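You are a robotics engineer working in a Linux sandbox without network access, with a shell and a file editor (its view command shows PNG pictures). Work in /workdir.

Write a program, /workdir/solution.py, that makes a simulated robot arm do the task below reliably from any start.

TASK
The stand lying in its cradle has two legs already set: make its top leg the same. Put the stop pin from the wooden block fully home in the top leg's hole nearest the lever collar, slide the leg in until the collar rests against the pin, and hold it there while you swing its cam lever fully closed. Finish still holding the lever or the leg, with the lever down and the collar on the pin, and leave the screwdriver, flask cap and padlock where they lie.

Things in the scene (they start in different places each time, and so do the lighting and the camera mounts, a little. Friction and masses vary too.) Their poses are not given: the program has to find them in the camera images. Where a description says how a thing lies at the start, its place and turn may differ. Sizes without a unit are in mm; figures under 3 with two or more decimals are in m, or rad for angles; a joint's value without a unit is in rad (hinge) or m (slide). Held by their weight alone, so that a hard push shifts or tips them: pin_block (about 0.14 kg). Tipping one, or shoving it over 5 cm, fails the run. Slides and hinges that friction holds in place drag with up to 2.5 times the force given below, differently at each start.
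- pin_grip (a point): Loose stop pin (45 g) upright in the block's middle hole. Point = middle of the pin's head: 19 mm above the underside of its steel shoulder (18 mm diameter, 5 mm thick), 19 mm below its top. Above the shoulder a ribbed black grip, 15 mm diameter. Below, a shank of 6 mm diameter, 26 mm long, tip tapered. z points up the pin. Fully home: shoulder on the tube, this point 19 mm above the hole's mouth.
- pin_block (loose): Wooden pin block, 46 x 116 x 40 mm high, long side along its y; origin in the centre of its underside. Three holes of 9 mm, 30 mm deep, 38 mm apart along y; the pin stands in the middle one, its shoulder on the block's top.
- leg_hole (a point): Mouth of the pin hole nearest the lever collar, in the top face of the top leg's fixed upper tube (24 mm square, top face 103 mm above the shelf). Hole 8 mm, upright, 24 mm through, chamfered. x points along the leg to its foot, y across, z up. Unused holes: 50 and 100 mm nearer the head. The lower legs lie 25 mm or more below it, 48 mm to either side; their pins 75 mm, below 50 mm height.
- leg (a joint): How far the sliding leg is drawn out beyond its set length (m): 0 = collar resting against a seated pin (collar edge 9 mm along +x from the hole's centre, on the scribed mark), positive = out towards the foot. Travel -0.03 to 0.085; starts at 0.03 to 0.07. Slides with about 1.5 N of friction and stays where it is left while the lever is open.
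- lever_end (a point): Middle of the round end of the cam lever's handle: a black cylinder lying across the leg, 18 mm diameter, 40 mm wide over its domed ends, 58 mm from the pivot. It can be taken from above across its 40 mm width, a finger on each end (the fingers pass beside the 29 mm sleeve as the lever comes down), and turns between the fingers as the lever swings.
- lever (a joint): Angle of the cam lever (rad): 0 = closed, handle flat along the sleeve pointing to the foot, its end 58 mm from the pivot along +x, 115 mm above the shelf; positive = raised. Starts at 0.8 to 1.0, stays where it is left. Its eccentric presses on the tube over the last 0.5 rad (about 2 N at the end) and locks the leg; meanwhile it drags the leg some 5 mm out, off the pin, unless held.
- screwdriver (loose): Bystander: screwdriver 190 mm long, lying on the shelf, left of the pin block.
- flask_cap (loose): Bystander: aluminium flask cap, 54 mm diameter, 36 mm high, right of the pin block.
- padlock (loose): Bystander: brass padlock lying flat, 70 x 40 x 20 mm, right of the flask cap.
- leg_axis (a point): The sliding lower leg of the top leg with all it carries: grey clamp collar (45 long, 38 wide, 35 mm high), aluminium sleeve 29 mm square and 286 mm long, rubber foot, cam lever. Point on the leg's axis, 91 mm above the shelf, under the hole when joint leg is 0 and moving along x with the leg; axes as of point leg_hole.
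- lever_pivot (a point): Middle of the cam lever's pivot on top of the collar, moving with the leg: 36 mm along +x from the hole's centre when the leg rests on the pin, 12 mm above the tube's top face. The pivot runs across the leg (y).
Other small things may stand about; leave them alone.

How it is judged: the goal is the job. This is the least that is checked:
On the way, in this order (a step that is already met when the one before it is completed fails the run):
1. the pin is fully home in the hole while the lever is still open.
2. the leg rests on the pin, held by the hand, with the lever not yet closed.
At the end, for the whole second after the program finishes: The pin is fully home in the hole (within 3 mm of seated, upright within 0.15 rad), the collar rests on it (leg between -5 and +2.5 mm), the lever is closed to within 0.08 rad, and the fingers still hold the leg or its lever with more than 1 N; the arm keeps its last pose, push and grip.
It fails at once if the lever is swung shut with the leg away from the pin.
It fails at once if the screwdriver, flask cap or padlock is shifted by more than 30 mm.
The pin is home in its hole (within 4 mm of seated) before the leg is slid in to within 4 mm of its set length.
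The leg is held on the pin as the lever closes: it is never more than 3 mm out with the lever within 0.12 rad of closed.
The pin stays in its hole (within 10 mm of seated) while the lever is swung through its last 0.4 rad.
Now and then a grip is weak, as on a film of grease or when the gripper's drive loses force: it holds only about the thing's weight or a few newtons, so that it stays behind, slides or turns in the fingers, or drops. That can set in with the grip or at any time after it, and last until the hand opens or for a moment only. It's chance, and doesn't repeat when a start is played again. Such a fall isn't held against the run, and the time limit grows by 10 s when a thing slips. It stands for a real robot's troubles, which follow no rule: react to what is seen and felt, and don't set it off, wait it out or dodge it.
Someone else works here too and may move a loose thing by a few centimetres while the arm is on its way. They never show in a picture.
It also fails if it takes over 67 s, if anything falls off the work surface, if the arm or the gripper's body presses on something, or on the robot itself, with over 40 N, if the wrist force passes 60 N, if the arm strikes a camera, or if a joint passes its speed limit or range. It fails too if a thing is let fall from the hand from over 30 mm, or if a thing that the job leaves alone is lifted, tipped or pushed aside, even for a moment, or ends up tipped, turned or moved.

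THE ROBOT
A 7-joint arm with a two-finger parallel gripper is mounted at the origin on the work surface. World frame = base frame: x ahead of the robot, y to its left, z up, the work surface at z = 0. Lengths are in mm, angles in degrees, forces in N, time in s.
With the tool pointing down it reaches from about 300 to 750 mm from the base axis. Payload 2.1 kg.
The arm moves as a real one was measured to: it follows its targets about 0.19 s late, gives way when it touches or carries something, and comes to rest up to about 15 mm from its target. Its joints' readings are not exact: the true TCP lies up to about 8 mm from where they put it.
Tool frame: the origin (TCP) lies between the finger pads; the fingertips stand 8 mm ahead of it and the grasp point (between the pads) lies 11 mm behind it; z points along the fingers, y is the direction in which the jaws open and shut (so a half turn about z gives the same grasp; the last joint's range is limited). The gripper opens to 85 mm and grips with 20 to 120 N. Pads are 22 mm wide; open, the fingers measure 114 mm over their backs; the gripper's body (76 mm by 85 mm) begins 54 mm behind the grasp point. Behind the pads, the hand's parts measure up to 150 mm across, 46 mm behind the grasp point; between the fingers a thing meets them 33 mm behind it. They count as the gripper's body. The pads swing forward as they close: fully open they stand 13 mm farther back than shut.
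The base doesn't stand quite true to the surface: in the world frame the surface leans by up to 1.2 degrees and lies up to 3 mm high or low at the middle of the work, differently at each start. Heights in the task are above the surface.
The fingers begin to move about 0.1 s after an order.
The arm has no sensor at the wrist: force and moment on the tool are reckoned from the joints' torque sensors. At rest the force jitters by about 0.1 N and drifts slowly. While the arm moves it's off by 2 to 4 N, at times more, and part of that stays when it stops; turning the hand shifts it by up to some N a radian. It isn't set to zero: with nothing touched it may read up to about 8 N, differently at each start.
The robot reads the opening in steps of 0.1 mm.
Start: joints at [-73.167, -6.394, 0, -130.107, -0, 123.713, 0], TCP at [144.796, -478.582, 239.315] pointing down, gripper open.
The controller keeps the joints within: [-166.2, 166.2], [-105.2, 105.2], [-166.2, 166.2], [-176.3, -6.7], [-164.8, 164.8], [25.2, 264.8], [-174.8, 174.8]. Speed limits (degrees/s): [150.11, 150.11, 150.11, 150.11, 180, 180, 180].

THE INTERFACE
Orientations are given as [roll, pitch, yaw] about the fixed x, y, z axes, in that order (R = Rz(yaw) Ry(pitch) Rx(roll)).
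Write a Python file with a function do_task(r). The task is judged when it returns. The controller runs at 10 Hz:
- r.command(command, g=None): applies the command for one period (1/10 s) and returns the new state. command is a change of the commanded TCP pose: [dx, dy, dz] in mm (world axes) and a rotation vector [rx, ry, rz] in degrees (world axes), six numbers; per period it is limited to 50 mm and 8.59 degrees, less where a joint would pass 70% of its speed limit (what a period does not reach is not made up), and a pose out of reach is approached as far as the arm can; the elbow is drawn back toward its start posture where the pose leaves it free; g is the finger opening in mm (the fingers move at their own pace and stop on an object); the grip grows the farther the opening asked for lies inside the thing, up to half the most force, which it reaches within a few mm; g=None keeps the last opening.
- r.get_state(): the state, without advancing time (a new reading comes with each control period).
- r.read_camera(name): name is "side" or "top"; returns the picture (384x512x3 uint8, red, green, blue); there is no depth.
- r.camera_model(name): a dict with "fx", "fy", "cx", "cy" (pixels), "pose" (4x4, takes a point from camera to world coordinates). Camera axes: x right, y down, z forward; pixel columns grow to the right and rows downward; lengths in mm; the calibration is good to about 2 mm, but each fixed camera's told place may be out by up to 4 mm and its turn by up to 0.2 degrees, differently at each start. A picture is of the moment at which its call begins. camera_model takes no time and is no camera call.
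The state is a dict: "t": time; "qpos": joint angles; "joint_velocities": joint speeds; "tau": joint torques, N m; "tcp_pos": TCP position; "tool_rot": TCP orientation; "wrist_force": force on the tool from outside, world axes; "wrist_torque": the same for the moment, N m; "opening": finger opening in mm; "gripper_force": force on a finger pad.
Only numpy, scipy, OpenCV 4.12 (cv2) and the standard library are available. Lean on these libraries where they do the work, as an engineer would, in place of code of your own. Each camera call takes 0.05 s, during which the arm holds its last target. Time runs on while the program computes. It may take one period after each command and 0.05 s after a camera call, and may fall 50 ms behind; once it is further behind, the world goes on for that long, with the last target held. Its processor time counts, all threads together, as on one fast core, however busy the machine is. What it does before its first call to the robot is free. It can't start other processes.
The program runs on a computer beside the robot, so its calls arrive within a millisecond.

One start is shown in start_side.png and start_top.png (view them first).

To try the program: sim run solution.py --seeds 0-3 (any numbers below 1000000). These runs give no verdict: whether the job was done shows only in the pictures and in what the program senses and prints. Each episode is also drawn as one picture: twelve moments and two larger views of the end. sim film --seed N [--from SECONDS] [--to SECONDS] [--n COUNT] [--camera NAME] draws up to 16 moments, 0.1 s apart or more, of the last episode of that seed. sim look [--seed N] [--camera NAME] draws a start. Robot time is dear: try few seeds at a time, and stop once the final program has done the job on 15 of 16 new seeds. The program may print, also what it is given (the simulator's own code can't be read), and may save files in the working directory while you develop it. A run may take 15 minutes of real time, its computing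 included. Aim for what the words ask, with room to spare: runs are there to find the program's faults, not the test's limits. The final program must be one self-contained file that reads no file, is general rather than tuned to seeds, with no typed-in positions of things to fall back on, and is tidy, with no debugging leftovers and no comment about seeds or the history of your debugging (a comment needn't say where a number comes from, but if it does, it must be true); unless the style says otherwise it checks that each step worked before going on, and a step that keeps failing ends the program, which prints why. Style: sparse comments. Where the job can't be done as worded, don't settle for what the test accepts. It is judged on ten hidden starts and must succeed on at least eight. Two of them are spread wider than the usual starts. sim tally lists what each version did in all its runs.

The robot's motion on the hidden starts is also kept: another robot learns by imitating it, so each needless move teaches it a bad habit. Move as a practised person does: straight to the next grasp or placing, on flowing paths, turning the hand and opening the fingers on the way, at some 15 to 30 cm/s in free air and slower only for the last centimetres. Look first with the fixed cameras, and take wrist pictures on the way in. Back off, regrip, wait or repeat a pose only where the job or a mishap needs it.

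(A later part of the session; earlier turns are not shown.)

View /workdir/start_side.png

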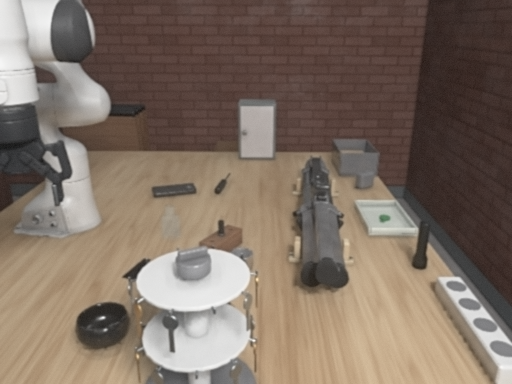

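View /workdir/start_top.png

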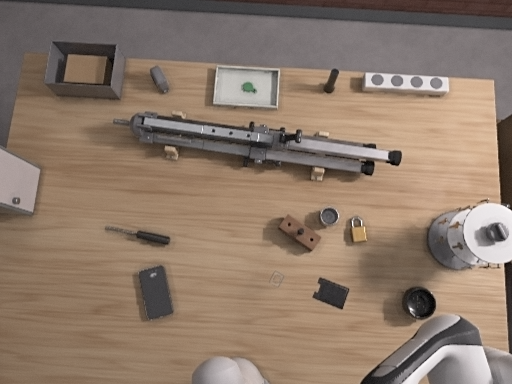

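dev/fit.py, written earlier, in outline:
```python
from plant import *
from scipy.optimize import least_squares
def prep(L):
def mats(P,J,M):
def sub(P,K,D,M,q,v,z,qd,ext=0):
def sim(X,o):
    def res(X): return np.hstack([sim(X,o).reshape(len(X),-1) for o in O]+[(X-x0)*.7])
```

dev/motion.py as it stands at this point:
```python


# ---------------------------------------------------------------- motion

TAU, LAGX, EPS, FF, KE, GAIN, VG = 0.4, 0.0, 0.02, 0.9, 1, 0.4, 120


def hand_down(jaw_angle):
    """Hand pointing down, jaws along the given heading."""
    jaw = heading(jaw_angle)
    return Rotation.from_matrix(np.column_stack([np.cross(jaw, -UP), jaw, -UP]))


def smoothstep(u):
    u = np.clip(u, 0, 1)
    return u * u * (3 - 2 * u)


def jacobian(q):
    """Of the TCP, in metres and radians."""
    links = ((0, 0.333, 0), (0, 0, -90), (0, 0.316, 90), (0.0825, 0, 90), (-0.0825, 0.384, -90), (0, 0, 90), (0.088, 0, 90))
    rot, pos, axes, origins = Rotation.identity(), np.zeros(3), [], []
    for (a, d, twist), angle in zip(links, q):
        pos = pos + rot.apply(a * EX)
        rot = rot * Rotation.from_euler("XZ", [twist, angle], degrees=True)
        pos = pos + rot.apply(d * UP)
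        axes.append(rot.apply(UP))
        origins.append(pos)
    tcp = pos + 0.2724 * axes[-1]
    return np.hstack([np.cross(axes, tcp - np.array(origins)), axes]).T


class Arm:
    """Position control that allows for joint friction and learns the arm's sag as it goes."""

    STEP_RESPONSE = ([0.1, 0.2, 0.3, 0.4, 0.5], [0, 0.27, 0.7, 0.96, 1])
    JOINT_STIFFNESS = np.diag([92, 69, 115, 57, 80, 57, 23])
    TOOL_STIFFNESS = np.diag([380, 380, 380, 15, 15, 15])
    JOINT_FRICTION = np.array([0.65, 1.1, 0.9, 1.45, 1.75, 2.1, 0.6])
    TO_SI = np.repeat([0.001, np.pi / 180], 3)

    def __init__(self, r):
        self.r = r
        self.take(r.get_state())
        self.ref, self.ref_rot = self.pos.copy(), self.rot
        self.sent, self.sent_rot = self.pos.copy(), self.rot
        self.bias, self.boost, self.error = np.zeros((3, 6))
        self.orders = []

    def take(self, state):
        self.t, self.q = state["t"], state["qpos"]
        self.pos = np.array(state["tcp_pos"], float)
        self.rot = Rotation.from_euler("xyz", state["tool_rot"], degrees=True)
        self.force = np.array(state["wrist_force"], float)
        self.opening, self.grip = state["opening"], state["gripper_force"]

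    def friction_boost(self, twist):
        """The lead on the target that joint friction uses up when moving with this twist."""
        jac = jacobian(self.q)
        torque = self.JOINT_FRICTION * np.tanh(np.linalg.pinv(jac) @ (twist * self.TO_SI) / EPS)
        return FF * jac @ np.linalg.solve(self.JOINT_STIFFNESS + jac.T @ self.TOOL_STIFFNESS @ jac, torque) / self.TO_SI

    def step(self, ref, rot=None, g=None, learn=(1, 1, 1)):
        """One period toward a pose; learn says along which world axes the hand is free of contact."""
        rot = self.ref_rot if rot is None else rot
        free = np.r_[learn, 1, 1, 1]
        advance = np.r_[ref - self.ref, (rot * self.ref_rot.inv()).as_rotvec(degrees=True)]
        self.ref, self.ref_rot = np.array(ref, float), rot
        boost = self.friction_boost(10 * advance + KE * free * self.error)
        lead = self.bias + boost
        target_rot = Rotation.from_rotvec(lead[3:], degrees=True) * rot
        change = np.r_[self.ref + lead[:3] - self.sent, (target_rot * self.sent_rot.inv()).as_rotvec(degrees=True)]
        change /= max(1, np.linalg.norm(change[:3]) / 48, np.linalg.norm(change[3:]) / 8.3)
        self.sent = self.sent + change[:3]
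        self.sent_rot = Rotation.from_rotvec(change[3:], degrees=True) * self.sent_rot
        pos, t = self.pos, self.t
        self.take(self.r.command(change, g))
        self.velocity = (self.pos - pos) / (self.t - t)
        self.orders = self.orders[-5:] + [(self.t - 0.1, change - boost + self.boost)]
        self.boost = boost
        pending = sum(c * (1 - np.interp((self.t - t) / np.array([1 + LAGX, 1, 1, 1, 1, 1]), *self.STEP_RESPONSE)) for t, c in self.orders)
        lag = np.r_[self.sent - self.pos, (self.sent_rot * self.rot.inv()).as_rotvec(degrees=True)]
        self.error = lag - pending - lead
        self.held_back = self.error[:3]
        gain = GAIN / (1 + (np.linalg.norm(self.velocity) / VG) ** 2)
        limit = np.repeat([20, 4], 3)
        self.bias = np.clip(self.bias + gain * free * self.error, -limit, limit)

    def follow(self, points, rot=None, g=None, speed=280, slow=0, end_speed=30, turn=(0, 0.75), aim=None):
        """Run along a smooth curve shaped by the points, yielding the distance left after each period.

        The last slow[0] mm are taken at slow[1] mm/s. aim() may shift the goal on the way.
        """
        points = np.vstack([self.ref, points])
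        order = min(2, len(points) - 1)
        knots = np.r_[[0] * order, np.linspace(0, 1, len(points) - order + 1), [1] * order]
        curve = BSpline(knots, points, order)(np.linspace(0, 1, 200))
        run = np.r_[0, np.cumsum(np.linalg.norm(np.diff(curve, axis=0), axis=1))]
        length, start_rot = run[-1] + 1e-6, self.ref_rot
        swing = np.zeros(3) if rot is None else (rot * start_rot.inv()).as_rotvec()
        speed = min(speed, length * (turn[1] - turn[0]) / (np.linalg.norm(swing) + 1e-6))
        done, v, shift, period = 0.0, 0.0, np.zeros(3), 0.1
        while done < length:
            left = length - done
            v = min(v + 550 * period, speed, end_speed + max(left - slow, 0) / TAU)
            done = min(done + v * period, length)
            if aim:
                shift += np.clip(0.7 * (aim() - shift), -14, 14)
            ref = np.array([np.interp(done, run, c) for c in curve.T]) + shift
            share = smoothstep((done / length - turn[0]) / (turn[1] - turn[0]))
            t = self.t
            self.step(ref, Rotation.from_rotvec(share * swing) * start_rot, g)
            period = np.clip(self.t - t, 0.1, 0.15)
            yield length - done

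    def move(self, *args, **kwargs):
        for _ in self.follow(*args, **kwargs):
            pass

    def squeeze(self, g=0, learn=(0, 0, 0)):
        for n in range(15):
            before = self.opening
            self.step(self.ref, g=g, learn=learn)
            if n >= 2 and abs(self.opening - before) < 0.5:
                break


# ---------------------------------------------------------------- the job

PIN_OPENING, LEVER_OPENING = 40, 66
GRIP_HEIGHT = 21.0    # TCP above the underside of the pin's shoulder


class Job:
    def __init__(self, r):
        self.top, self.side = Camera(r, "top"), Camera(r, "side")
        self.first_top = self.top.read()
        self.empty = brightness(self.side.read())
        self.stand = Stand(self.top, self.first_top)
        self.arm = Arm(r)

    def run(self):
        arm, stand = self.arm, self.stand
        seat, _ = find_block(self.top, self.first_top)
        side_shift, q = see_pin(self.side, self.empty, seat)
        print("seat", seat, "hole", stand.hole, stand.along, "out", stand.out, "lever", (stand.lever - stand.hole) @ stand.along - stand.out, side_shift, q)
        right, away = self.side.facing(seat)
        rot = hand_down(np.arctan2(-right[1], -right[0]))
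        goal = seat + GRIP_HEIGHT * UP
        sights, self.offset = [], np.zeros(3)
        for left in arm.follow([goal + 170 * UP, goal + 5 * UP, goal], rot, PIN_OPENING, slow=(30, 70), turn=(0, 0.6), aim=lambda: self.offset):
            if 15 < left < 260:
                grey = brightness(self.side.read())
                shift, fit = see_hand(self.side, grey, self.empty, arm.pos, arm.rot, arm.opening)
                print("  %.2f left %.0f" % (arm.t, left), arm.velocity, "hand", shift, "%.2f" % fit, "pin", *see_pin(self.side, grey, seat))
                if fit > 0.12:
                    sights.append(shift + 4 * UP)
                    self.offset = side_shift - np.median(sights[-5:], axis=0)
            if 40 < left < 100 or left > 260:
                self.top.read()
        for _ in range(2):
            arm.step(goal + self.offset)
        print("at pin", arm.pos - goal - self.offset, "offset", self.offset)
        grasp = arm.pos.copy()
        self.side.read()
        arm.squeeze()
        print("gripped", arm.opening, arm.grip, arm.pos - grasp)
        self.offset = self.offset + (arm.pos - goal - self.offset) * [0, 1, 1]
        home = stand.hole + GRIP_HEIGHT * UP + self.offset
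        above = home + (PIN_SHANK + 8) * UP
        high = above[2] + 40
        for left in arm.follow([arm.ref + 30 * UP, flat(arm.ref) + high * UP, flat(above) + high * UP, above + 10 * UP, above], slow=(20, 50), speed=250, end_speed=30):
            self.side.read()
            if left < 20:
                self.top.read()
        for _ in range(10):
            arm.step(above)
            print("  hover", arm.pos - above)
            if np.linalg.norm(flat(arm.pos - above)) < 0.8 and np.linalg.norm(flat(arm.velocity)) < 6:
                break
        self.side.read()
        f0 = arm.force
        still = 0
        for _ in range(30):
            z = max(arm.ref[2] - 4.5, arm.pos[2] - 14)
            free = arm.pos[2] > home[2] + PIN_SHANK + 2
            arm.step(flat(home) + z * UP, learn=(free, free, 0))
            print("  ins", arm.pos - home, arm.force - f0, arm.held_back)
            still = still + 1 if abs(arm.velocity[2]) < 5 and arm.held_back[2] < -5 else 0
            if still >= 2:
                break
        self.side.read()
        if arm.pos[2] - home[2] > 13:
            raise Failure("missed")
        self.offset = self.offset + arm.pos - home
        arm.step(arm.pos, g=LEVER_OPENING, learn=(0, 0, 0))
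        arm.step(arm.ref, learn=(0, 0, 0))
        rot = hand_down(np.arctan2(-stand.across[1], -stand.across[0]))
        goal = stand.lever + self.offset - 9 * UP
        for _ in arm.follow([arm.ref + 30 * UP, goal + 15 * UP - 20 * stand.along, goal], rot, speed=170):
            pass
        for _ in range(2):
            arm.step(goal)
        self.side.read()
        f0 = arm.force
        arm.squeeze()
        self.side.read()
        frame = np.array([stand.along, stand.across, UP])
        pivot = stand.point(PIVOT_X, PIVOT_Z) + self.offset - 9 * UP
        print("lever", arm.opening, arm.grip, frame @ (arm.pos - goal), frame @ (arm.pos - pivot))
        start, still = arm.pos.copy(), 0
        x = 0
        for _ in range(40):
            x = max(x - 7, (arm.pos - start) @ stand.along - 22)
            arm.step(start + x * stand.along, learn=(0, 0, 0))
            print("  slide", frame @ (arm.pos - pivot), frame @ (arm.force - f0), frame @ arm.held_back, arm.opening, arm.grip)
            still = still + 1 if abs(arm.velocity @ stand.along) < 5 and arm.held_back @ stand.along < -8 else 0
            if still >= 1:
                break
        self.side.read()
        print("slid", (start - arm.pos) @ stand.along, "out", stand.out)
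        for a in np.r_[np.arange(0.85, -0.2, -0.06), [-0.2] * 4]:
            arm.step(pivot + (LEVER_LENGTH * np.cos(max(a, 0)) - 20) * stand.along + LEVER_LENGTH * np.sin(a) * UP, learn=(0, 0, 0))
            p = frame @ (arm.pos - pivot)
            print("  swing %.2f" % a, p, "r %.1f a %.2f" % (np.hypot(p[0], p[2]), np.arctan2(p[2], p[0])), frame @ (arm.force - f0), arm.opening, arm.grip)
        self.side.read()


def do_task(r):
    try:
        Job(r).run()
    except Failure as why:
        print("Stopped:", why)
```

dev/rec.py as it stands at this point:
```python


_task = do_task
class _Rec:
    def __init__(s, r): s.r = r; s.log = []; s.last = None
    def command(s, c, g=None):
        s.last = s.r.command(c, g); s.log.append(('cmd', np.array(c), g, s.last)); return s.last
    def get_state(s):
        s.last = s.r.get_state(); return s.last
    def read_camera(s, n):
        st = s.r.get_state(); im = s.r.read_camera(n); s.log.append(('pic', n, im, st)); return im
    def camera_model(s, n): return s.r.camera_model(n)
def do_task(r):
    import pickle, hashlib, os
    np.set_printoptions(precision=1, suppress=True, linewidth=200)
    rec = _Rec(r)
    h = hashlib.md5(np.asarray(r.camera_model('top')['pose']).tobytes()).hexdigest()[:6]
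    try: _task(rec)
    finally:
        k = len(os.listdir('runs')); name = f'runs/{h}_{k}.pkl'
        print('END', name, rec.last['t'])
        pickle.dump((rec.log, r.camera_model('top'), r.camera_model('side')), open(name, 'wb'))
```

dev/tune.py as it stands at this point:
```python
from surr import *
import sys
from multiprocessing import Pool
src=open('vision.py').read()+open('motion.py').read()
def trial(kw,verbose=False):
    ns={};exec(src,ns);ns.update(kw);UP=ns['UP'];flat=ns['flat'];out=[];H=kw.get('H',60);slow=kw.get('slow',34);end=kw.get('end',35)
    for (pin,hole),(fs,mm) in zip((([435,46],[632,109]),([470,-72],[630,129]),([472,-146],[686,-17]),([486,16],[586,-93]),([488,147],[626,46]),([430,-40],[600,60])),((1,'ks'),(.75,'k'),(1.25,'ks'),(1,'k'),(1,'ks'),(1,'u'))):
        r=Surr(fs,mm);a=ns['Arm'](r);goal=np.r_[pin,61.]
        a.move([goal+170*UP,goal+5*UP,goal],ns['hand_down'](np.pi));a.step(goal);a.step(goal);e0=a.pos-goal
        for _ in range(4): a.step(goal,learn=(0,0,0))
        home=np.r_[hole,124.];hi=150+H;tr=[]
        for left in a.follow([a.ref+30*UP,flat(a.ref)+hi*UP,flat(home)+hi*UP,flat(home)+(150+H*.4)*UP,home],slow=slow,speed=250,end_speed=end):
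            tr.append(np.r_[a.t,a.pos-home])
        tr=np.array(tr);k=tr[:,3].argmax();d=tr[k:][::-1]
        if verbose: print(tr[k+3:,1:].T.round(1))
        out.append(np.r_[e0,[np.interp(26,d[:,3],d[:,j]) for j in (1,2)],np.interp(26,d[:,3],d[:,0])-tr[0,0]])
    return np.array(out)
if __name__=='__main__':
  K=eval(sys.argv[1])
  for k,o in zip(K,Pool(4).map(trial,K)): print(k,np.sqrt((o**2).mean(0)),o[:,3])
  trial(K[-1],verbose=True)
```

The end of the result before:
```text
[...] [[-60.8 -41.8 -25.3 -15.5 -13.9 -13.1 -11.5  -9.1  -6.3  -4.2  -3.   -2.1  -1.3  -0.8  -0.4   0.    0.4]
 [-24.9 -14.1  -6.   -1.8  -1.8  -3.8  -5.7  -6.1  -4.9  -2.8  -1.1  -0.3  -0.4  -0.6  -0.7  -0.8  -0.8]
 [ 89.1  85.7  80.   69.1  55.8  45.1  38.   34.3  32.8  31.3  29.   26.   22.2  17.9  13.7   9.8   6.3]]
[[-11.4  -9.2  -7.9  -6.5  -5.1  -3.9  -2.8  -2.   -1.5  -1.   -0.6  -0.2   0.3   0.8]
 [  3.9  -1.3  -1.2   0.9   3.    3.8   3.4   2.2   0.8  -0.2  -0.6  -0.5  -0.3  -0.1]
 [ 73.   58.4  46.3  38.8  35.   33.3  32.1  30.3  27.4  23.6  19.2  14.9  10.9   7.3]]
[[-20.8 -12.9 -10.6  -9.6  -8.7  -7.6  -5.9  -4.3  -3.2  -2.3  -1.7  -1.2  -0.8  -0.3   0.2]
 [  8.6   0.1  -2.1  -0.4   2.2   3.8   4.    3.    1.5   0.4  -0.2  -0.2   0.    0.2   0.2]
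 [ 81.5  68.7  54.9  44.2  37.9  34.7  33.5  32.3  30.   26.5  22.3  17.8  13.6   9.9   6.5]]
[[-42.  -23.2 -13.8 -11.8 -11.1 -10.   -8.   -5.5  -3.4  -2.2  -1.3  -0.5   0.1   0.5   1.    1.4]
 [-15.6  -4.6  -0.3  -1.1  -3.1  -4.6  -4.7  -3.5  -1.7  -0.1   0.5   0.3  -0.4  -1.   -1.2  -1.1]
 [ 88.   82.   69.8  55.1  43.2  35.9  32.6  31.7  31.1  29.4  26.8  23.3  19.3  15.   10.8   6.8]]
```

```bash
cd /workdir/dev; python3 - <<'E'
s=open('motion.py').read()
a=s.index("def jacobian(");b=s.index("    def follow(")
s=s[:a]+'''class Dynamics:
    """The arm as a mass on its controller's springs, with constants fitted to recorded moves."""

    LINKS = ((0, 0.333, 0), (0, 0, -90), (0, 0.316, 90), (0.0825, 0, 90), (-0.0825, 0.384, -90), (0, 0, 90), (0.088, 0, 90))
    FRICTION = np.array([0.65, 1.1, 0.9, 1.45, 1.75, 2.1, 0.6])
    TO_SI = np.repeat([0.001, np.pi / 180], 3)

    def __init__(self, q):
        rot, pos, axes, origins = np.eye(3), np.zeros(3), [], []
        for (a, d, twist), angle in zip(self.LINKS, q):
            pos = pos + a * rot[:, 0]
            rot = rot @ Rotation.from_euler("XZ", [twist, angle], degrees=True).as_matrix()
            pos = pos + d * rot[:, 2]
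            axes.append(rot[:, 2])
            origins.append(pos)

        def lever(point):
            return np.cross(axes, point - np.array(origins)).T

        self.jac = jac = np.vstack([lever(pos + 0.2724 * axes[6]), np.transpose(axes)])
        self.mass = np.diag([0.5, 0.65, 0.3, 0.3, 0.12, 0.15, 0.11])
        for kg, point, joints in ((6, origins[3], 3), (3.3, origins[4], 4), (1.8, pos + 0.12 * axes[6], 7)):
            moved = lever(point) * (np.arange(7) < joints)
            self.mass += kg * moved.T @ moved
        self.stiffness = np.diag([92, 69, 115, 57, 80, 57, 23]) + jac.T * np.repeat([380, 15], 3) @ jac
        self.damping = np.diag([9.3, 12.5, 10.6, 11, 8.2, 4.5, 2.5]) + jac.T * np.repeat([33, 1.8], 3) @ jac

    def joint_rates(self, twist):
        return np.linalg.pinv(self.jac) @ (twist * self.TO_SI)

    def lead(self, rates, accelerations):
        """How far the target must run ahead of the hand to keep up this motion."""
        torque = self.mass @ accelerations + self.damping @ rates + self.FRICTION * np.tanh(rates / EPS)
        return self.jac @ np.linalg.solve(self.stiffness, torque) / self.TO_SI


def difference(pos, rot, from_pos, from_rot):
    return np.r_[pos - from_pos, (rot * from_rot.inv()).as_rotvec(degrees=True)]


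class Arm:
    """Position control that allows for the arm's lag and friction and learns its sag as it goes."""

    def __init__(self, r):
        self.r = r
        self.take(r.get_state())
        self.ref, self.ref_rot = self.pos.copy(), self.rot
        self.sent, self.sent_rot = self.pos.copy(), self.rot
        self.sag, self.twist = np.zeros((2, 6))
        self.orders, self.period = [], 0.1

    def take(self, state):
        self.t, self.q, self.rates = state["t"], np.array(state["qpos"]), np.radians(state["joint_velocities"])
        self.pos = np.array(state["tcp_pos"], float)
        self.rot = Rotation.from_euler("xyz", state["tool_rot"], degrees=True)
        self.force = np.array(state["wrist_force"], float)
        self.opening, self.grip = state["opening"], state["gripper_force"]

    def step(self, ref, rot=None, g=None, learn=(1, 1, 1)):
        """One period toward a pose; learn says along which world axes the hand is free of contact."""
        rot = self.ref_rot if rot is None else rot
        model = Dynamics(self.q)
        advance = difference(ref, rot, self.ref, self.ref_rot)
        twist = advance / self.period
        lead = self.sag - ADV * advance + model.lead(model.joint_rates(twist), MA * model.joint_rates(twist - self.twist) / self.period)
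        self.ref, self.ref_rot, self.twist = np.array(ref, float), rot, twist
        change = difference(self.ref + lead[:3], Rotation.from_rotvec(lead[3:], degrees=True) * rot, self.sent, self.sent_rot)
        change /= max(1, np.linalg.norm(change[:3]) / 48, np.linalg.norm(change[3:]) / 8.3)
        self.sent = self.sent + change[:3]
        self.sent_rot = Rotation.from_rotvec(change[3:], degrees=True) * self.sent_rot

        t, q, rates, pos, rot = self.t, self.q, self.rates, self.pos, self.rot
        self.take(self.r.command(change, g))
        dt = self.t - t
        self.period = min(dt, 0.2)
        moved = difference(self.pos, self.rot, pos, rot)
        self.velocity = moved[:3] / dt
        self.orders = self.orders[-4:] + [(self.t - 0.1, change)]
        times = t + dt * np.arange(0.1, 1, 0.2)
        pending = sum(c * np.exp(-np.clip(times - sent - 0.067, 0, None) / 0.063).mean() for sent, c in self.orders)
        lag = difference(self.sent, self.sent_rot, self.pos, self.rot) + moved / 2 - pending
        unexplained = lag - self.sag - model.lead(np.radians(self.q - q) / dt, (self.rates - rates) / dt)
        self.held_back = unexplained[:3]
        limit = np.repeat([20, 4], 3)
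        self.sag = np.clip(self.sag + GAIN * np.r_[learn, 1, 1, 1] * unexplained, -limit, limit)

'''+s[b:]
s=s.replace("TAU, LAGX, EPS, FF, KE, GAIN, VG = 0.4, 0.0, 0.02, 0.9, 1, 0.4, 120","TAU, EPS, GAIN, ADV, MA = 0.4, 0.01, 0.4, 0.5, 1")
s=s.replace("done, v, shift, period = 0.0, 0.0, np.zeros(3), 0.1","done, v, shift = 0.0, 0.0, np.zeros(3)").replace("* period","* self.period").replace("            t = self.t\n","").replace("            period = np.clip(self.t - t, 0.1, 0.15)\n","")
open('motion.py','w').write(s)
s=open('surr.py').read()
s=s.replace("qpos=","joint_velocities=np.degrees(s.v[0])+np.random.randn(7)*.15,qpos=")
open('surr.py','w').write(s)
E
OMP_NUM_THREADS=1 python3 tune.py "[dict(ADV=a,MA=m,TAU=t,GAIN=g) for a,m in ((0,1),(.5,.6),(.5,1),(1,1)) for t in (.25,.4) for g in (.3,.55)]+[{}]"
```

```text
{'ADV': 0, 'MA': 1, 'TAU': 0.25, 'GAIN': 0.3} [3.   5.83 4.38 1.6  3.82 1.75] [ 0.75 -0.98 -2.63 -1.71 -1.53 -1.3 ]
{'ADV': 0, 'MA': 1, 'TAU': 0.25, 'GAIN': 0.55} [2.99 4.42 5.03 1.28 3.67 1.75] [ 0.6  -1.43 -1.59 -1.53 -1.35 -0.89]
{'ADV': 0, 'MA': 1, 'TAU': 0.4, 'GAIN': 0.3} [2.71 2.43 2.9  0.38 1.68 2.14] [ 0.45 -0.33 -0.06 -0.74 -0.11 -0.02]
{'ADV': 0, 'MA': 1, 'TAU': 0.4, 'GAIN': 0.55} [2.48 1.24 3.42 0.84 0.77 2.16] [ 1.56  0.16  0.64 -0.16  0.51  1.02]
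{'ADV': 0.5, 'MA': 0.6, 'TAU': 0.25, 'GAIN': 0.3} [4.62 5.08 4.76 2.21 3.21 1.89] [-2.49 -2.36 -1.69 -1.49 -1.13 -3.36]
{'ADV': 0.5, 'MA': 0.6, 'TAU': 0.25, 'GAIN': 0.55} [4.88 4.06 5.77 2.31 3.15 1.9 ] [-3.18 -2.78 -0.69 -0.68  0.03 -3.64]
{'ADV': 0.5, 'MA': 0.6, 'TAU': 0.4, 'GAIN': 0.3} [3.43 2.66 2.7  0.71 1.3  2.19] [ 0.75 -0.83 -0.45 -0.96 -0.56 -0.56]
{'ADV': 0.5, 'MA': 0.6, 'TAU': 0.4, 'GAIN': 0.55} [3.35 1.62 3.33 0.73 0.6  2.22] [ 1.63 -0.32  0.36 -0.48  0.04  0.35]
{'ADV': 0.5, 'MA': 1, 'TAU': 0.25, 'GAIN': 0.3} [4.16 4.85 3.4  2.04 2.52 2.  ] [-2.73 -2.01 -1.29 -1.2  -1.19 -2.98]
{'ADV': 0.5, 'MA': 1, 'TAU': 0.25, 'GAIN': 0.55} [4.4  3.82 3.94 2.32 2.2  2.  ] [-4.17 -2.05 -0.46 -0.57 -0.59 -3.13]
{'ADV': 0.5, 'MA': 1, 'TAU': 0.4, 'GAIN': 0.3} [3.43 2.08 1.63 0.92 1.17 2.21] [ 0.29 -1.25 -0.69 -1.32 -0.54 -0.94]
{'ADV': 0.5, 'MA': 1, 'TAU': 0.4, 'GAIN': 0.55} [3.43 1.1  2.31 0.64 0.61 2.23] [ 0.41 -1.04 -0.08 -0.9  -0.37 -0.51]
{'ADV': 1, 'MA': 1, 'TAU': 0.25, 'GAIN': 0.3} [5.11 4.36 4.56 5.02 1.66 2.03] [-5.91 -4.28 -6.41 -2.77 -3.8  -5.89]
{'ADV': 1, 'MA': 1, 'TAU': 0.25, 'GAIN': 0.55} [5.44 3.81 4.86 4.9  0.77 2.05] [-5.74 -4.79 -5.65 -2.57 -3.66 -6.  ]
{'ADV': 1, 'MA': 1, 'TAU': 0.4, 'GAIN': 0.3} [4.07 2.   1.76 3.31 1.24 2.23] [-3.52 -2.82 -4.55 -2.13 -2.61 -3.64]
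{'ADV': 1, 'MA': 1, 'TAU': 0.4, 'GAIN': 0.55} [4.12 1.22 1.95 3.1  0.73 2.24] [-3.12 -3.32 -3.77 -2.17 -2.56 -3.36]
{} [3.45 1.57 1.99 0.76 0.87 2.22] [ 0.38 -1.13 -0.33 -1.11 -0.49 -0.71]
[[-9.8 -5.1 -3.6 -2.5 -1.2 -0.3  0.3  0.4  0.3  0.2  0.4  0.7  0.8  0.8  0.8]
 [-7.4 -8.3 -7.9 -5.6 -3.4 -1.9 -1.3 -1.1 -0.7 -0.3 -0.5 -0.8 -1.  -1.  -0.9]
 [71.7 56.1 44.3 37.9 34.7 32.1 29.4 26.  22.3 18.6 15.2 11.8  8.6  5.2  1.9]]
[[-19.3  -8.1  -5.1  -3.2  -2.6  -2.2  -1.8  -1.5  -1.1  -0.9  -0.8  -0.7  -0.6  -0.3   0.1   0.2]
 [-20.3  -7.1  -3.5  -3.4  -3.4  -2.7  -1.6  -0.9  -0.6  -0.6  -0.7  -0.7  -0.6  -0.8  -1.   -1.1]
 [ 81.4  73.7  59.8  47.4  39.2  34.4  31.3  28.7  25.8  22.3  18.6  15.   11.6   8.4   5.    1.6]]
[[-40.4 -21.2  -8.3  -8.7  -7.   -4.3  -2.4  -1.3  -0.7  -0.3  -0.    0.2   0.3   0.3   0.3   0.4   0.4]
 [-20.2 -10.   -3.3  -2.7  -3.7  -3.6  -2.5  -1.5  -1.1  -0.9  -1.   -1.1  -1.2  -0.9  -0.7  -0.9  -1. ]
 [ 84.2  79.4  70.1  56.3  47.4  41.5  36.9  32.9  29.2  25.6  21.9  18.3  14.8  11.3   7.9   4.5   1.2]]
[[-8.7 -5.7 -4.1 -2.9 -2.1 -1.6 -1.3 -1.1 -1.  -0.8 -0.6 -0.5 -0.3 -0.3 -0.3]
 [ 0.5 -6.5 -5.2 -1.5  0.9  1.4  0.7 -0.1 -0.7 -0.8 -0.2  0.2  0.2 -0.1 -0.5]
 [72.1 58.8 48.2 41.6 37.3 33.9 30.6 27.  23.1 19.3 15.7 12.3  9.   5.7  2.3]]
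[[-19.4  -6.8  -4.3  -3.7  -2.8  -1.8  -1.   -0.6  -0.5  -0.5  -0.4  -0.2  -0.    0.1   0.1   0.2]
 [  9.4  -2.5  -6.3  -3.9  -1.1   0.1  -0.1  -0.7  -0.9  -0.8  -0.7  -0.6  -0.6  -0.6  -0.7  -0.7]
 [ 79.3  70.2  56.6  46.5  40.7  36.8  33.4  29.9  26.1  22.2  18.5  15.1  11.7   8.3   4.9   1.5]]
[[-6.3 -3.1 -4.  -3.9 -2.9 -1.9 -1.1 -0.7 -0.6 -0.6 -0.4 -0.3 -0.1  0.1  0.2]
 [-2.2 -3.5 -5.1 -4.1 -2.6 -1.6 -1.2 -1.  -1.  -0.9 -0.9 -0.9 -0.9 -0.9 -1. ]
 [72.1 56.4 43.8 36.8 33.1 30.8 28.5 25.4 21.8 18.2 14.7 11.2  7.8  4.4  1.1]]
```

```bash
cd /workdir/dev; python3 - <<'E'
s=open('motion.py').read()
s=s.replace("TAU, EPS, GAIN, ADV, MA = 0.4, 0.01, 0.4, 0.5, 1\n\n\n","").replace("/ TAU","/ 0.42").replace("/ EPS","/ 0.01").replace("GAIN *","0.5 *").replace("ADV *","0.4 *").replace("MA * ","")
s=s.replace("def lead(self, rates, accelerations):","def lead(self, rates, accelerations, push=(0, 0, 0)):").replace('keep up this motion."""','keep up this motion and push."""')
s=s.replace("np.tanh(rates / 0.01)\n","np.tanh(rates / 0.01)\n        torque += self.jac[:3].T @ push\n")
s=s.replace("g=None, learn=(1, 1, 1)):","g=None, learn=(1, 1, 1), push=(0, 0, 0)):").replace("model.joint_rates(twist - self.twist) / self.period)","model.joint_rates(twist - self.twist) / self.period, push)")
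s=s.replace("turn=(0, 0.75), aim=None):","turn=(0, 0.75), aim=None, touch_below=-np.inf):").replace("start_rot, g)","start_rot, g, learn=[self.pos[2] > touch_below] * 3)")
a=s.index("    def run(self):");b=s.index("def do_task")
s=s[:a]+'''    def run(self):
        arm, stand = self.arm, self.stand
        seat, _ = find_block(self.top, self.first_top)
        side_shift, q = see_pin(self.side, self.empty, seat)
        print("seat", seat, "hole", stand.hole, "out %.1f lever %.1f" % (stand.out, (stand.lever - stand.hole) @ stand.along - stand.out), side_shift, q)
        right, away = self.side.facing(seat)
        rot = hand_down(np.arctan2(-right[1], -right[0]))
        goal = seat + GRIP_HEIGHT * UP
        sights, self.offset = [], np.zeros(3)
        for left in arm.follow([goal + 170 * UP, goal + 5 * UP, goal], rot, PIN_OPENING, slow=8, turn=(0, 0.6), aim=lambda: self.offset):
            if left > 10:
                grey = brightness(self.side.read())
                now, q = see_pin(self.side, grey, seat)
                if left > 35 and np.linalg.norm(now - side_shift) > 3:
                    print("MOVED", left, arm.t, arm.pos - goal, now, q)
                    self.top.read()
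                    raise Failure("moved")
                if left < 110:
                    shift, fit = see_hand(self.side, grey, self.empty, arm.pos, arm.rot, arm.opening)
                    if fit > 0.12:
                        sights.append(shift + 4 * UP)
                        self.offset = side_shift - np.median(sights[-5:], axis=0)
        self.top.read()
        arm.step(goal + self.offset)
        print("at pin", arm.pos - goal - self.offset, "offset", self.offset, np.array(sights).T[[0, 2]])
        grasp = arm.pos.copy()
        arm.squeeze()
        print("gripped", arm.opening, arm.grip, arm.pos - grasp)
        self.offset = self.offset + (arm.pos - goal - self.offset) * [0, 1, 1]
        home = stand.hole + GRIP_HEIGHT * UP + self.offset
        high = home[2] + PIN_SHANK + 60
        path = [arm.ref + 40 * UP, flat(arm.ref) + high * UP, flat(home) + high * UP, home + (PIN_SHANK + 24) * UP, home - 20 * UP]
        tr = []
        for left in arm.follow(path, slow=54, speed=250, end_speed=35, touch_below=home[2] + PIN_SHANK + 3):
            if left > 110:
                self.side.read()
            if arm.opening < 10:
                print("LOST", arm.t, left)
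                for _ in range(10):
                    arm.step(arm.ref)
                self.top.read(), self.side.read()
                raise Failure("lost")
            if left < 65:
                tr.append(np.r_[arm.pos - home, arm.force[2], arm.held_back[2]])
                if arm.held_back[2] < -9 and arm.velocity[2] > -8:
                    break
        print(np.array(tr).T)
        self.side.read()
        if arm.pos[2] - home[2] > 13:
            self.top.read()
            raise Failure("missed")
        self.offset = self.offset + arm.pos - home
        arm.hold()
        arm.step(arm.ref, g=LEVER_OPENING, learn=(0, 0, 0))
        arm.step(arm.ref, learn=(0, 0, 0))
        rot = hand_down(np.arctan2(-stand.across[1], -stand.across[0]))
        goal = stand.lever + self.offset - 9 * UP
        arm.move([arm.ref + 30 * UP, goal + 12 * UP - 30 * stand.along, goal], rot, speed=170)
        arm.step(goal)
        f0 = arm.force
        arm.squeeze(37)
        self.side.read()
        frame = np.array([stand.along, stand.across, UP])
        pivot = stand.point(PIVOT_X, PIVOT_Z) + self.offset - 9 * UP
        print("lever", arm.opening, arm.grip, frame @ (arm.pos - goal), frame @ (arm.pos - pivot))
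        arm.hold()
        start, tr = arm.pos.copy(), []
        x = 0
        for n in range(40):
            x = x + min(3 + 3 * n, 9, 3.5 + max(stand.out - x, 0) / 4)
            arm.step(start - x * stand.along, learn=(0, 0, 0), push=-2 * stand.along)
            tr.append(np.r_[frame @ (arm.pos - pivot), (frame @ (arm.force - f0))[0], (frame @ arm.held_back)[0]])
            if n > 2 and abs(arm.velocity @ stand.along) < 8 and arm.held_back @ stand.along < -10:
                break
        print(np.array(tr).T)
        print("slid", (start - arm.pos) @ stand.along, "out", stand.out)
        arm.hold()
        pivot = arm.pos - LEVER_LENGTH * (np.cos(0.9) * stand.along + np.sin(0.9) * UP)
        tr = []
        for a in np.r_[np.arange(0.87, -0.2, -0.06), [-0.2] * 5]:
            arm.step(pivot + LEVER_LENGTH * np.cos(max(a, 0)) * stand.along + LEVER_LENGTH * np.sin(a) * UP, learn=(0, 0, 0), push=-10 * stand.along - 10 * UP)
            p = frame @ (arm.pos - pivot)
            tr.append(np.r_[p[0], p[2], np.hypot(p[0], p[2]), np.degrees(np.arctan2(p[2], p[0])), (frame @ (arm.force - f0))[[0, 2]], arm.grip])
        print(np.array(tr).T)
        self.side.read()


'''+s[b:]
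s=s.replace("    def squeeze(",'''    def hold(self):
        """Take the hand's present place as the point to go on from."""
        self.ref, self.twist = self.pos.copy(), np.zeros(6)

    def squeeze(''')
open('motion.py','w').write(s)
E
cd ..; cat dev/vision.py dev/motion.py dev/rec.py > dev/try.py; sim run dev/try.py --seeds 1-4
```

```text
seed 1: ran (7.77 s, 0.07 s of it while the program computed)
  peaks (forces smoothed over 0.04 s; joint_speed as a share of its limit): {'wrist_N': 7.6, 'joint_speed': 0.31}
  printed:
    seat [469.6 -72.   40. ] hole [630.6 129.3 103. ] out 41.6 lever 72.1 [ 3.7  0.2 -3.5] 49.48422
    at pin [-2.4  0.9  1.2] offset [ 5.2  0.2 -4.8] [[-0.9 -1.2 -1.5 -2.  -2. ]
     [ 0.7  1.2  1.3  2.2  1.9]]
    gripped 13.328 72.0561145618558 [ 2.1 -1.6 -1.1]
    [[ -6.1  -6.2  -5.3  -4.1  -3.   -2.4  -1.4]
     [  1.2   0.8  -0.5  -2.2  -3.5  -3.7  -3.5]
     [ 45.7  34.6  29.3  27.6  26.7  24.7  24.1]
     [ -0.9  -1.6  -0.3  -0.1  -0.3  -0.2   4.4]
     [  5.3   1.5  -0.3  -0.4  -1.7  -0.1 -10.6]]
    Stopped: missed
    END runs/73b089_3.pkl 6.3667
seed 2: ran (7.72 s, 0.07 s of it while the program computed)
  peaks (forces smoothed over 0.04 s; joint_speed as a share of its limit): {'wrist_N': 17.72, 'joint_speed': 0.33}
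  printed:
    seat [ 478.2 -128.2   40. ] hole [670.3  26.9 103. ] out 53.6 lever 68.5 [ 2.6  0.  -1.3] 43.18713
    at pin [-2.4  0.5  0.6] offset [ 0.7 -0.  -5.8] [[1.9 1.5 2.3 2. ]
     [3.4 4.3 4.7 4.8]]
    gripped 13.216000000000001 58.49849224090576 [ 1.7 -1.6  0.2]
    [[ -4.   -6.1  -6.2  -4.8  -3.3  -2.5  -2.   -1.5]
     [  2.5   2.2   1.1  -0.4  -1.5  -2.   -2.   -2. ]
     [ 56.1  41.   32.8  30.1  30.   29.7  29.4  29. ]
     [ -1.2  -2.8  -1.6   0.2   1.2   5.5   8.6  10.5]
     [  2.2   3.5   1.2  -5.6  -2.4  -6.4  -8.9 -10.3]]
    Stopped: missed
    END runs/66f688_4.pkl 6.3167
seed 3: ran (7.82 s, 0.07 s of it while the program computed)
  peaks (forces smoothed over 0.04 s; joint_speed as a share of its limit): {'wrist_N': 12.94, 'joint_speed': 0.39}
  printed:
    seat [481.5   4.9  40. ] hole [673.7 118.  103. ] out 33.6 lever 70.5 [ 2.7  0.  -5.2] 41.444237
    at pin [-2.1  0.2  1. ] offset [ 2.4  0.  -5.3] [[ 0.6  0.3  0.3  0.1  0.2]
     [-1.6 -1.1  0.1  0.3  0.9]]
    gripped 13.216000000000001 58.811675906181335 [ 1.6 -1.1 -1.1]
    [[ -6.1  -7.   -5.6  -4.   -3.2  -3. ]
     [ -0.7   0.3  -0.2  -1.7  -2.3  -2.1]
     [ 45.6  34.3  32.2  32.   31.6  31.4]
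     [ -1.8   0.4   2.    4.2  10.4  12.8]
     [  6.    2.5  -9.3  -0.8  -6.6 -10.5]]
    Stopped: missed
    END runs/ca6735_2.pkl 6.4167
seed 4: ran (7.86 s, 0.06 s of it while the program computed)
  peaks (forces smoothed over 0.04 s; joint_speed as a share of its limit): {'wrist_N': 9.51, 'joint_speed': 0.3}
  printed:
    seat [437.9 -98.   40. ] hole [618.5 123.2 103. ] out 52.1 lever 64.7 [1.5 0.1 1.7] 39.483482
    at pin [-2.8  0.2 -0.1] offset [3.  0.2 1.8] [[-1.1 -1.3 -1.8 -2.1]
     [-0.6 -0.2  1.1 -0.1]]
    gripped 13.216000000000001 58.605934381484985 [ 2.5 -1.   0.8]
    [[ -3.8  -5.9  -5.7  -4.3  -2.9  -2.   -1.2  -0.1]
     [  1.9   1.4   0.7  -0.8  -2.3  -3.   -2.7  -2.4]
     [ 55.9  40.6  32.5  29.   27.6  26.1  24.1  24. ]
     [ -1.7  -0.6  -1.   -1.7  -1.2   2.5   8.    8.1]
     [  4.7   2.9   0.7  -0.9  -0.8  -0.8  -6.3 -10.6]]
    Stopped: missed
    END runs/86337a_1.pkl 6.4583
seed 1 drawn, picture: /workdir/pics/film_8_1.png
seed 2 drawn, picture: /workdir/pics/film_8_2.png
seed 3 drawn, picture: /workdir/pics/film_8_3.png
seed 4 drawn, picture: /workdir/pics/film_8_4.png
4 run
```

```bash
cd /workdir/dev; cat > fit3.py <<'E'
import sys,glob
from fit import *
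from multiprocessing import Pool
files=[('data/exp1.pkl',99),('runs/98a326_0.pkl',8.6)]+[(f,5.85) for f in glob.glob('runs/*_[1-4].pkl')]
O=[prep(load(*f)) for f in files]
n=len(x0);xs=np.load('data/fit_ks.npy');xs[36:43]=0
W=np.ones(n)*1.;W[7:21]=2;W[29:36]=5;W[43:50]=3;W[36:43]=1
R=len(O);NP=8
def part(a):
    k,X=a;Y=X[:,:n].copy();p=X[:,n+NP*k:n+NP*k+NP];Y[:,36:43]+=p[:,:7];Y[:,:7]+=p[:,7:]
    return sim(Y,O[k]).reshape(len(X),-1)
pool=Pool(4)
z0=np.r_[x0,np.zeros(R*NP)];WW=np.r_[W,np.ones(R*NP)*2]
def res(X): return np.hstack(pool.map(part,[(k,X) for k in range(R)])+[(X-z0)*WW])
def jc(x):
    r=res(np.vstack([x,x+.02*np.eye(len(x))]));return ((r[1:]-r[0])/.02).T
s=least_squares(lambda x:res(x[None])[0],np.r_[np.load('data/fit_ks.npy'),np.zeros(R*NP)],jc,max_nfev=40,loss='soft_l1',f_scale=2)
p=np.exp(s.x);print(s.cost,'\n fric',p[:7],'\n visc',p[7:14],'\n arm',p[14:21],'\n K',p[21:26],'tau,eps,delay',p[26:29].tolist(),'\n Kj',p[29:36],'\n bias',s.x[36:43]*.5,'\n strib',s.x[43:50]*.5);print(s.x[n:].reshape(R,-1)*([.5]*7+[1]))
for k in range(R): print(part((k,s.x[None])).reshape(-1,6).std(0))
print(part((2,s.x[None])).reshape(-1,6)[:,:3].T.round(1))
np.save('data/fit_3.npy',s.x[:n])
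E
time OMP_NUM_THREADS=1 python3 fit3.py
```

```text
600.5431883922724 
 fric [0.73 1.41 1.16 0.85 1.72 2.97 0.27] 
 visc [13.74  7.82 18.56  0.46  7.8   8.98  0.31] 
 arm [0.97 0.92 0.67 0.13 0.09 0.24 0.05] 
 K [2.72 0.86 0.68 1.05 0.78] tau,eps,delay [0.04706085127451697, 0.0004926622823554316, 0.07402000820312693] 
 Kj [1.32 0.99 1.63 0.33 1.02 1.57 0.42] 
 bias [-0.32  1.03  0.71 -1.04 -0.24 -0.12  0.08] 
 strib [ 0.28 -0.23 -0.02 -0.43  0.02 -0.05  0.03]
[[ 0.17  0.07  0.24 -0.06 -0.06 -0.17  0.    0.11]
 [ 0.11  0.12 -0.07 -0.04  0.02 -0.13  0.01  0.13]
 [-0.02  0.01  0.02  0.02 -0.06  0.05  0.    0.07]
 [-0.08  0.03 -0.   -0.04 -0.01  0.06  0.    0.08]
 [-0.06  0.07  0.04 -0.07 -0.01  0.1   0.    0.07]
 [-0.19 -0.12 -0.07  0.02  0.06  0.05  0.    0.1 ]]
[0.99 0.9  0.81 0.26 0.37 0.32]
[0.94 0.64 1.91 0.35 0.45 0.25]
[0.72 0.89 0.7  0.32 0.38 0.25]
[0.7  0.92 0.76 0.34 0.38 0.24]
[0.7  0.92 0.78 0.33 0.3  0.23]
[0.91 0.92 0.72 0.4  0.42 0.24]
[[-0.8 -0.2  0.  -0.9 -1.4 -0.8 -0.1  0.2  0.5  0.8  1.   0.9  0.6  1.  -0.  -0.2 -0.  -0.1  0.1  0.6  1.   0.5 -0.1 -0.3 -0.9 -1.2 -1.2 -1.5 -1.6 -1.6 -0.6  0.7  0.1 -0.4 -0.3 -0.1 -0.  -0.1 -0.4
   0.3]
 [-0.3 -0.2  0.1 -0.  -1.  -1.  -0.7 -0.5 -0.3 -0.2  0.2  0.8  0.3 -1.   0.3 -0.3 -1.2 -1.5 -1.3 -0.9 -0.6 -0.4 -0.2 -0.1 -0.   0.2  0.7  0.1 -0.1  0.6  1.7  2.3  1.2  0.1  0.1  0.6  1.4  2.3  1.4
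   0.1]
 [ 0.1 -0.  -0.6 -1.1 -0.8 -0.3  0.2  0.3  0.4  0.6  0.8  0.7 -0.1 -0.3  0.6  0.6  0.1 -0.3 -0.5 -0.5 -0.1 -0.4 -0.8 -0.9 -1.3 -1.5 -0.3  0.8  1.5  1.1 -0.3 -1.2 -0.5  0.4  0.6  0.5  0.5  0.5  0.4
   1. ]]

real	0m28.576s
user	1m12.594s
sys	0m0.502s
```

```bash
cd /workdir/dev; python3 - <<'E'
from fit import *
x=np.load('data/fit_3.npy');p=np.exp(x)
K=p[21]*Kq*p[29:36];D=p[24]*Dq+p[7:14];f=lambda v,n:str([float(round(a,n)) if n else int(round(a)) for a in v])
s=open('motion.py').read()
s=s.replace("[0.65, 1.1, 0.9, 1.45, 1.75, 2.1, 0.6])",f(p[:7],2)+")\n    DRAG = np.array("+f(-x[36:43]*.5,2)+")")
s=s.replace("[0.5, 0.65, 0.3, 0.3, 0.12, 0.15, 0.11]",f(p[14:21]+[.08,.05,.05,.04,.02,.01,0],2)).replace("[92, 69, 115, 57, 80, 57, 23]",f(K,0)).replace("[380, 15]",f([400*p[22],15*p[23]],0))
s=s.replace("[9.3, 12.5, 10.6, 11, 8.2, 4.5, 2.5]",f(D,1)).replace("[33, 1.8]",f([37*p[25],2*p[25]],1)).replace("0.067","0.074").replace("0.063","0.047")
s=s.replace("torque += self.jac","torque += self.DRAG + self.jac")
open('motion.py','w').write(s)
s=open('tune.py').read()
s=s.replace("((1,'ks'),(.75,'k'),(1.25,'ks'),(1,'k'),(1,'ks'),(1,'u'))","((1.1,'3'),(1,'3'),(1.25,'3'),(1,'k'),(1,'ks'),(1,'u'))").replace("ns['hand_down'](np.pi))","ns['hand_down'](np.pi),slow=kw.get('ps',15))").replace("H*.4","H*kw.get('h2',.4)")
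s=s.replace("exec(src,ns)","exec(src.replace('0.4 * advance','%f * advance'%kw.get('ADV',.4)).replace('0.5 * np.r_[learn','%f * np.r_[learn'%kw.get('G',.5)),ns)")
s=s.replace("        if verbose: print(","        if verbose and mm=='3': print(")
open('tune.py','w').write(s)
E
sed -n '/^class Dynamics/,/def joint_rates/p' motion.py | grep np.array\\\|diag
OMP_NUM_THREADS=1 python3 tune.py "[dict(H=H,h2=h2,slow=s,ADV=a) for a in (.4,0) for H,h2,s in ((60,.4,34),(60,.7,34),(75,.7,34),(60,.7,44),(75,.7,44))]+[dict(H=70,h2=.7,slow=44)]"
```

```text
    FRICTION = np.array([0.73, 1.41, 1.16, 0.85, 1.72, 2.97, 0.27])
    DRAG = np.array([0.32, -1.03, -0.71, 1.04, 0.24, 0.12, -0.08])
            return np.cross(axes, point - np.array(origins)).T
        self.mass = np.diag([1.05, 0.97, 0.72, 0.17, 0.11, 0.25, 0.05])
        self.stiffness = np.diag([144, 81, 221, 23, 97, 107, 11]) + jac.T * np.repeat([343, 10], 3) @ jac
        self.damping = np.diag([18.0, 14.1, 23.8, 5.7, 11.0, 11.1, 1.4]) + jac.T * np.repeat([28.8, 1.6], 3) @ jac
{'H': 60, 'h2': 0.4, 'slow': 34, 'ADV': 0.4} [1.52 0.34 2.05 0.54 1.36 2.23] [ 1.05  0.48 -0.06 -0.39  0.12  0.47]
{'H': 60, 'h2': 0.7, 'slow': 34, 'ADV': 0.4} [1.52 0.34 2.05 0.39 1.41 2.25] [ 0.44  0.03  0.27 -0.11  0.22  0.76]
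{'H': 75, 'h2': 0.7, 'slow': 34, 'ADV': 0.4} [1.51 0.31 2.04 0.54 1.34 2.36] [ 0.85  0.53 -0.12 -0.62 -0.03  0.61]
{'H': 60, 'h2': 0.7, 'slow': 44, 'ADV': 0.4} [1.51 0.33 2.05 0.54 1.43 2.49] [ 0.83  0.74  0.17 -0.08  0.21  0.67]
{'H': 75, 'h2': 0.7, 'slow': 44, 'ADV': 0.4} [1.53 0.3  2.05 0.55 1.42 2.6 ] [ 0.92  0.74  0.11 -0.17  0.2   0.61]
{'H': 60, 'h2': 0.4, 'slow': 34, 'ADV': 0} [1.4  0.32 2.62 1.35 1.45 2.17] [2.74 0.53 0.54 0.07 0.62 1.57]
{'H': 60, 'h2': 0.7, 'slow': 34, 'ADV': 0} [1.4  0.34 2.63 1.28 1.38 2.2 ] [ 2.73  0.66  0.36 -0.22  0.36  1.29]
{'H': 75, 'h2': 0.7, 'slow': 34, 'ADV': 0} [1.42 0.29 2.65 1.05 1.3  2.3 ] [ 2.17  0.47  0.01 -0.79 -0.08  1.05]
{'H': 60, 'h2': 0.7, 'slow': 44, 'ADV': 0} [1.39 0.37 2.64 1.08 1.3  2.44] [ 2.17  0.81  0.16 -0.41  0.3   1.16]
{'H': 75, 'h2': 0.7, 'slow': 44, 'ADV': 0} [1.41 0.32 2.63 1.03 1.29 2.55] [ 2.18  0.72 -0.07 -0.35  0.2   0.99]
{'H': 70, 'h2': 0.7, 'slow': 44} [1.52 0.32 2.04 0.55 1.4  2.56] [ 0.9   0.75  0.08 -0.2   0.18  0.61]
[[-31.4 -10.7  -1.6  -2.9  -3.2  -1.1   0.4   1.1   1.2   1.1   0.8   0.8   0.9   0.9   0.9   0.9   0.8   0.7   0.7   0.6]
 [-14.5  -9.2  -7.8  -8.   -6.2  -3.7  -2.2  -1.8  -1.8  -1.6  -1.2  -1.5  -1.9  -2.   -2.   -1.9  -1.8  -1.7  -1.7  -1.8]
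 [ 93.7  86.8  72.5  57.2  49.6  47.   45.   42.2  39.   35.2  31.2  27.5  24.   20.6  17.3  14.   10.6   7.1   3.7   0.4]]
[[-21.4  -8.3  -3.3  -2.9  -2.8  -1.3  -0.3   0.2   0.4   0.6   0.7   0.8   0.8   0.7   0.5   0.5   0.6   0.7   0.6   0.3]
 [-22.5  -6.8  -1.7  -3.5  -4.8  -3.7  -2.2  -1.3  -1.1  -1.2  -1.5  -1.8  -1.9  -1.7  -1.4  -1.5  -1.8  -1.8  -1.6  -1.2]
 [ 93.9  89.4  77.4  63.1  53.7  48.7  45.1  41.9  38.7  35.2  31.5  27.8  24.2  20.7  17.3  13.9  10.4   6.9   3.4   0. ]]
[[-44.1 -22.9  -6.7  -5.8  -7.   -5.2  -2.9  -1.4  -0.7  -0.2   0.    0.1   0.1   0.1   0.2   0.2   0.2   0.2   0.1   0.1]
 [-22.3 -10.6  -2.   -1.   -3.6  -4.6  -3.7  -2.5  -2.   -1.8  -1.9  -2.1  -1.7  -1.5  -1.9  -2.2  -2.2  -2.   -1.9  -1.9]
 [ 95.   92.6  86.3  71.4  59.   52.8  48.7  45.   41.4  37.8  34.   30.4  26.8  23.4  20.   16.6  13.    9.5   6.1   2.7]]
```

```bash
cd /workdir/dev; cp motion.py motion_a.py; python3 - <<'E'
s=open('motion.py').read()
a=s.index("    def joint_rates(");b=s.index("def difference")
s=s[:a]+'''    def joint_rates(self, twist, present=np.zeros(7)):
        """Joint rates for a twist of the hand, with the elbow swinging on as at present."""
        return present + np.linalg.pinv(self.jac) @ (twist * self.TO_SI - self.jac @ present)

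    def lead(self, torque):
        """How far the target must run ahead of the hand for the springs to give this torque."""
        return self.jac @ np.linalg.solve(self.stiffness, torque) / self.TO_SI

    def motion_lead(self, rates, accelerations):
        return self.lead(self.mass @ accelerations + self.damping @ rates)

    def load_lead(self, rates, push):
        return self.lead(self.FRICTION * np.tanh(rates / 0.015) + self.DRAG + self.jac[:3].T @ push)


'''+s[b:]
a=s.index("        lead = self.sag");b=s.index("        self.ref, self.ref_rot, self.twist = ")
s=s[:a]+'''        rates = model.joint_rates(twist, self.rates)
        load = model.load_lead(rates, push)
        lead = self.sag + load + model.motion_lead(rates, model.joint_rates(twist - self.twist) / self.period) - 0.4 * advance
'''+s[b:]
s=s.replace("[(self.t - 0.1, change)]\n","[(self.t - 0.1, change - load + self.load)]\n        self.load = load\n").replace("self.sag, self.twist = np.zeros((2, 6))","self.sag, self.load, self.twist = np.zeros((3, 6))")
s=s.replace("lag - self.sag - model.lead(","lag - self.sag - load - model.motion_lead(")
open('motion.py','w').write(s)
E
OMP_NUM_THREADS=1 python3 tune.py "[dict(H=H,h2=h2,slow=s,ADV=a,G=g) for a in (.4,.2) for g in (.25,.4,.55) for H,h2,s in ((60,.7,34),(65,.7,42))]+[dict(H=65,h2=.7,slow=42,G=.4)]"
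```

```text
{'H': 60, 'h2': 0.7, 'slow': 34, 'ADV': 0.4, 'G': 0.25} [1.41 1.   0.57 0.56 0.86 2.25] [-0.59 -0.76 -0.89 -0.38 -0.04  0.03]
{'H': 65, 'h2': 0.7, 'slow': 42, 'ADV': 0.4, 'G': 0.25} [1.42 1.01 0.58 0.42 0.5  2.49] [-0.48 -0.71 -0.47 -0.15  0.05  0.3 ]
{'H': 60, 'h2': 0.7, 'slow': 34, 'ADV': 0.4, 'G': 0.4} [1.03 0.61 0.64 0.34 0.41 2.27] [-0.21 -0.39 -0.3  -0.12  0.21  0.58]
{'H': 65, 'h2': 0.7, 'slow': 42, 'ADV': 0.4, 'G': 0.4} [1.04 0.62 0.64 0.21 0.21 2.5 ] [-0.2  -0.31 -0.05 -0.02  0.12  0.34]
{'H': 60, 'h2': 0.7, 'slow': 34, 'ADV': 0.4, 'G': 0.55} [1.19 0.49 1.21 0.35 0.41 2.28] [ 0.01 -0.27 -0.06 -0.03  0.27  0.77]
{'H': 65, 'h2': 0.7, 'slow': 42, 'ADV': 0.4, 'G': 0.55} [1.2  0.5  1.21 0.09 0.22 2.51] [-0.15 -0.11  0.06 -0.03  0.11  0.06]
{'H': 60, 'h2': 0.7, 'slow': 34, 'ADV': 0.2, 'G': 0.25} [1.28 1.02 0.89 0.64 0.94 2.23] [-0.62 -0.91 -0.98 -0.49 -0.1   0.02]
{'H': 65, 'h2': 0.7, 'slow': 42, 'ADV': 0.2, 'G': 0.25} [1.27 1.03 0.89 0.53 0.55 2.47] [-0.65 -0.83 -0.7  -0.26  0.02  0.21]
{'H': 60, 'h2': 0.7, 'slow': 34, 'ADV': 0.2, 'G': 0.4} [1.   0.64 0.97 0.4  0.54 2.25] [-0.26 -0.62 -0.46 -0.24  0.1   0.47]
{'H': 65, 'h2': 0.7, 'slow': 42, 'ADV': 0.2, 'G': 0.4} [1.02 0.63 0.98 0.26 0.23 2.49] [-0.36 -0.41 -0.27 -0.17  0.07  0.13]
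{'H': 60, 'h2': 0.7, 'slow': 34, 'ADV': 0.2, 'G': 0.55} [1.32 0.55 1.52 0.34 0.48 2.26] [-0.09 -0.45 -0.33 -0.22  0.16  0.54]
{'H': 65, 'h2': 0.7, 'slow': 42, 'ADV': 0.2, 'G': 0.55} [1.32 0.55 1.53 0.19 0.3  2.49] [-0.22 -0.23 -0.24 -0.16  0.05 -0.16]
{'H': 65, 'h2': 0.7, 'slow': 42, 'G': 0.4} [1.03 0.63 0.64 0.21 0.21 2.5 ] [-0.17 -0.33 -0.05 -0.01  0.15  0.31]
[[-28.   -8.3  -1.8  -2.9  -2.9  -1.4  -0.6  -0.4  -0.5  -0.5  -0.4  -0.2  -0.1  -0.1  -0.1  -0.1  -0.    0.1   0.1]
 [-10.7  -7.6  -8.7  -9.3  -7.   -3.7  -1.6  -0.4   0.1  -0.   -0.3  -0.4  -0.2   0.    0.1   0.1   0.   -0.   -0. ]
 [ 89.   81.9  67.5  53.7  46.8  44.   41.7  39.1  36.3  33.3  30.1  26.6  23.   19.2  15.5  11.8   8.2   4.7   1.4]]
[[-19.1  -6.7  -3.   -2.7  -2.3  -1.4  -1.   -0.8  -0.8  -0.7  -0.5  -0.3  -0.1  -0.    0.1   0.1   0.1   0.1   0. ]
 [-19.5  -6.1  -3.2  -5.1  -5.   -2.9  -1.2  -0.4   0.3   0.5   0.2  -0.   -0.2  -0.2  -0.1  -0.1   0.    0.1   0.1]
 [ 89.3  84.   71.6  58.4  49.9  45.   41.5  38.6  35.6  32.5  29.1  25.8  22.3  18.7  15.1  11.7   8.2   4.7   1.2]]
[[-40.6 -20.7  -5.8  -5.7  -7.   -4.5  -2.1  -0.9  -0.5  -0.3  -0.2  -0.1  -0.    0.1   0.1   0.2   0.1   0.1   0.1]
 [-20.4 -10.3  -2.9  -1.9  -3.1  -3.3  -3.1  -1.9  -0.4   0.6   0.5   0.1  -0.2  -0.3  -0.2  -0.1   0.    0.1   0.1]
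 [ 90.2  87.3  80.9  66.8  55.6  50.2  46.1  42.1  38.8  35.6  32.   28.4  24.8  21.3  17.8  14.3  10.8   7.3   3.8]]
```

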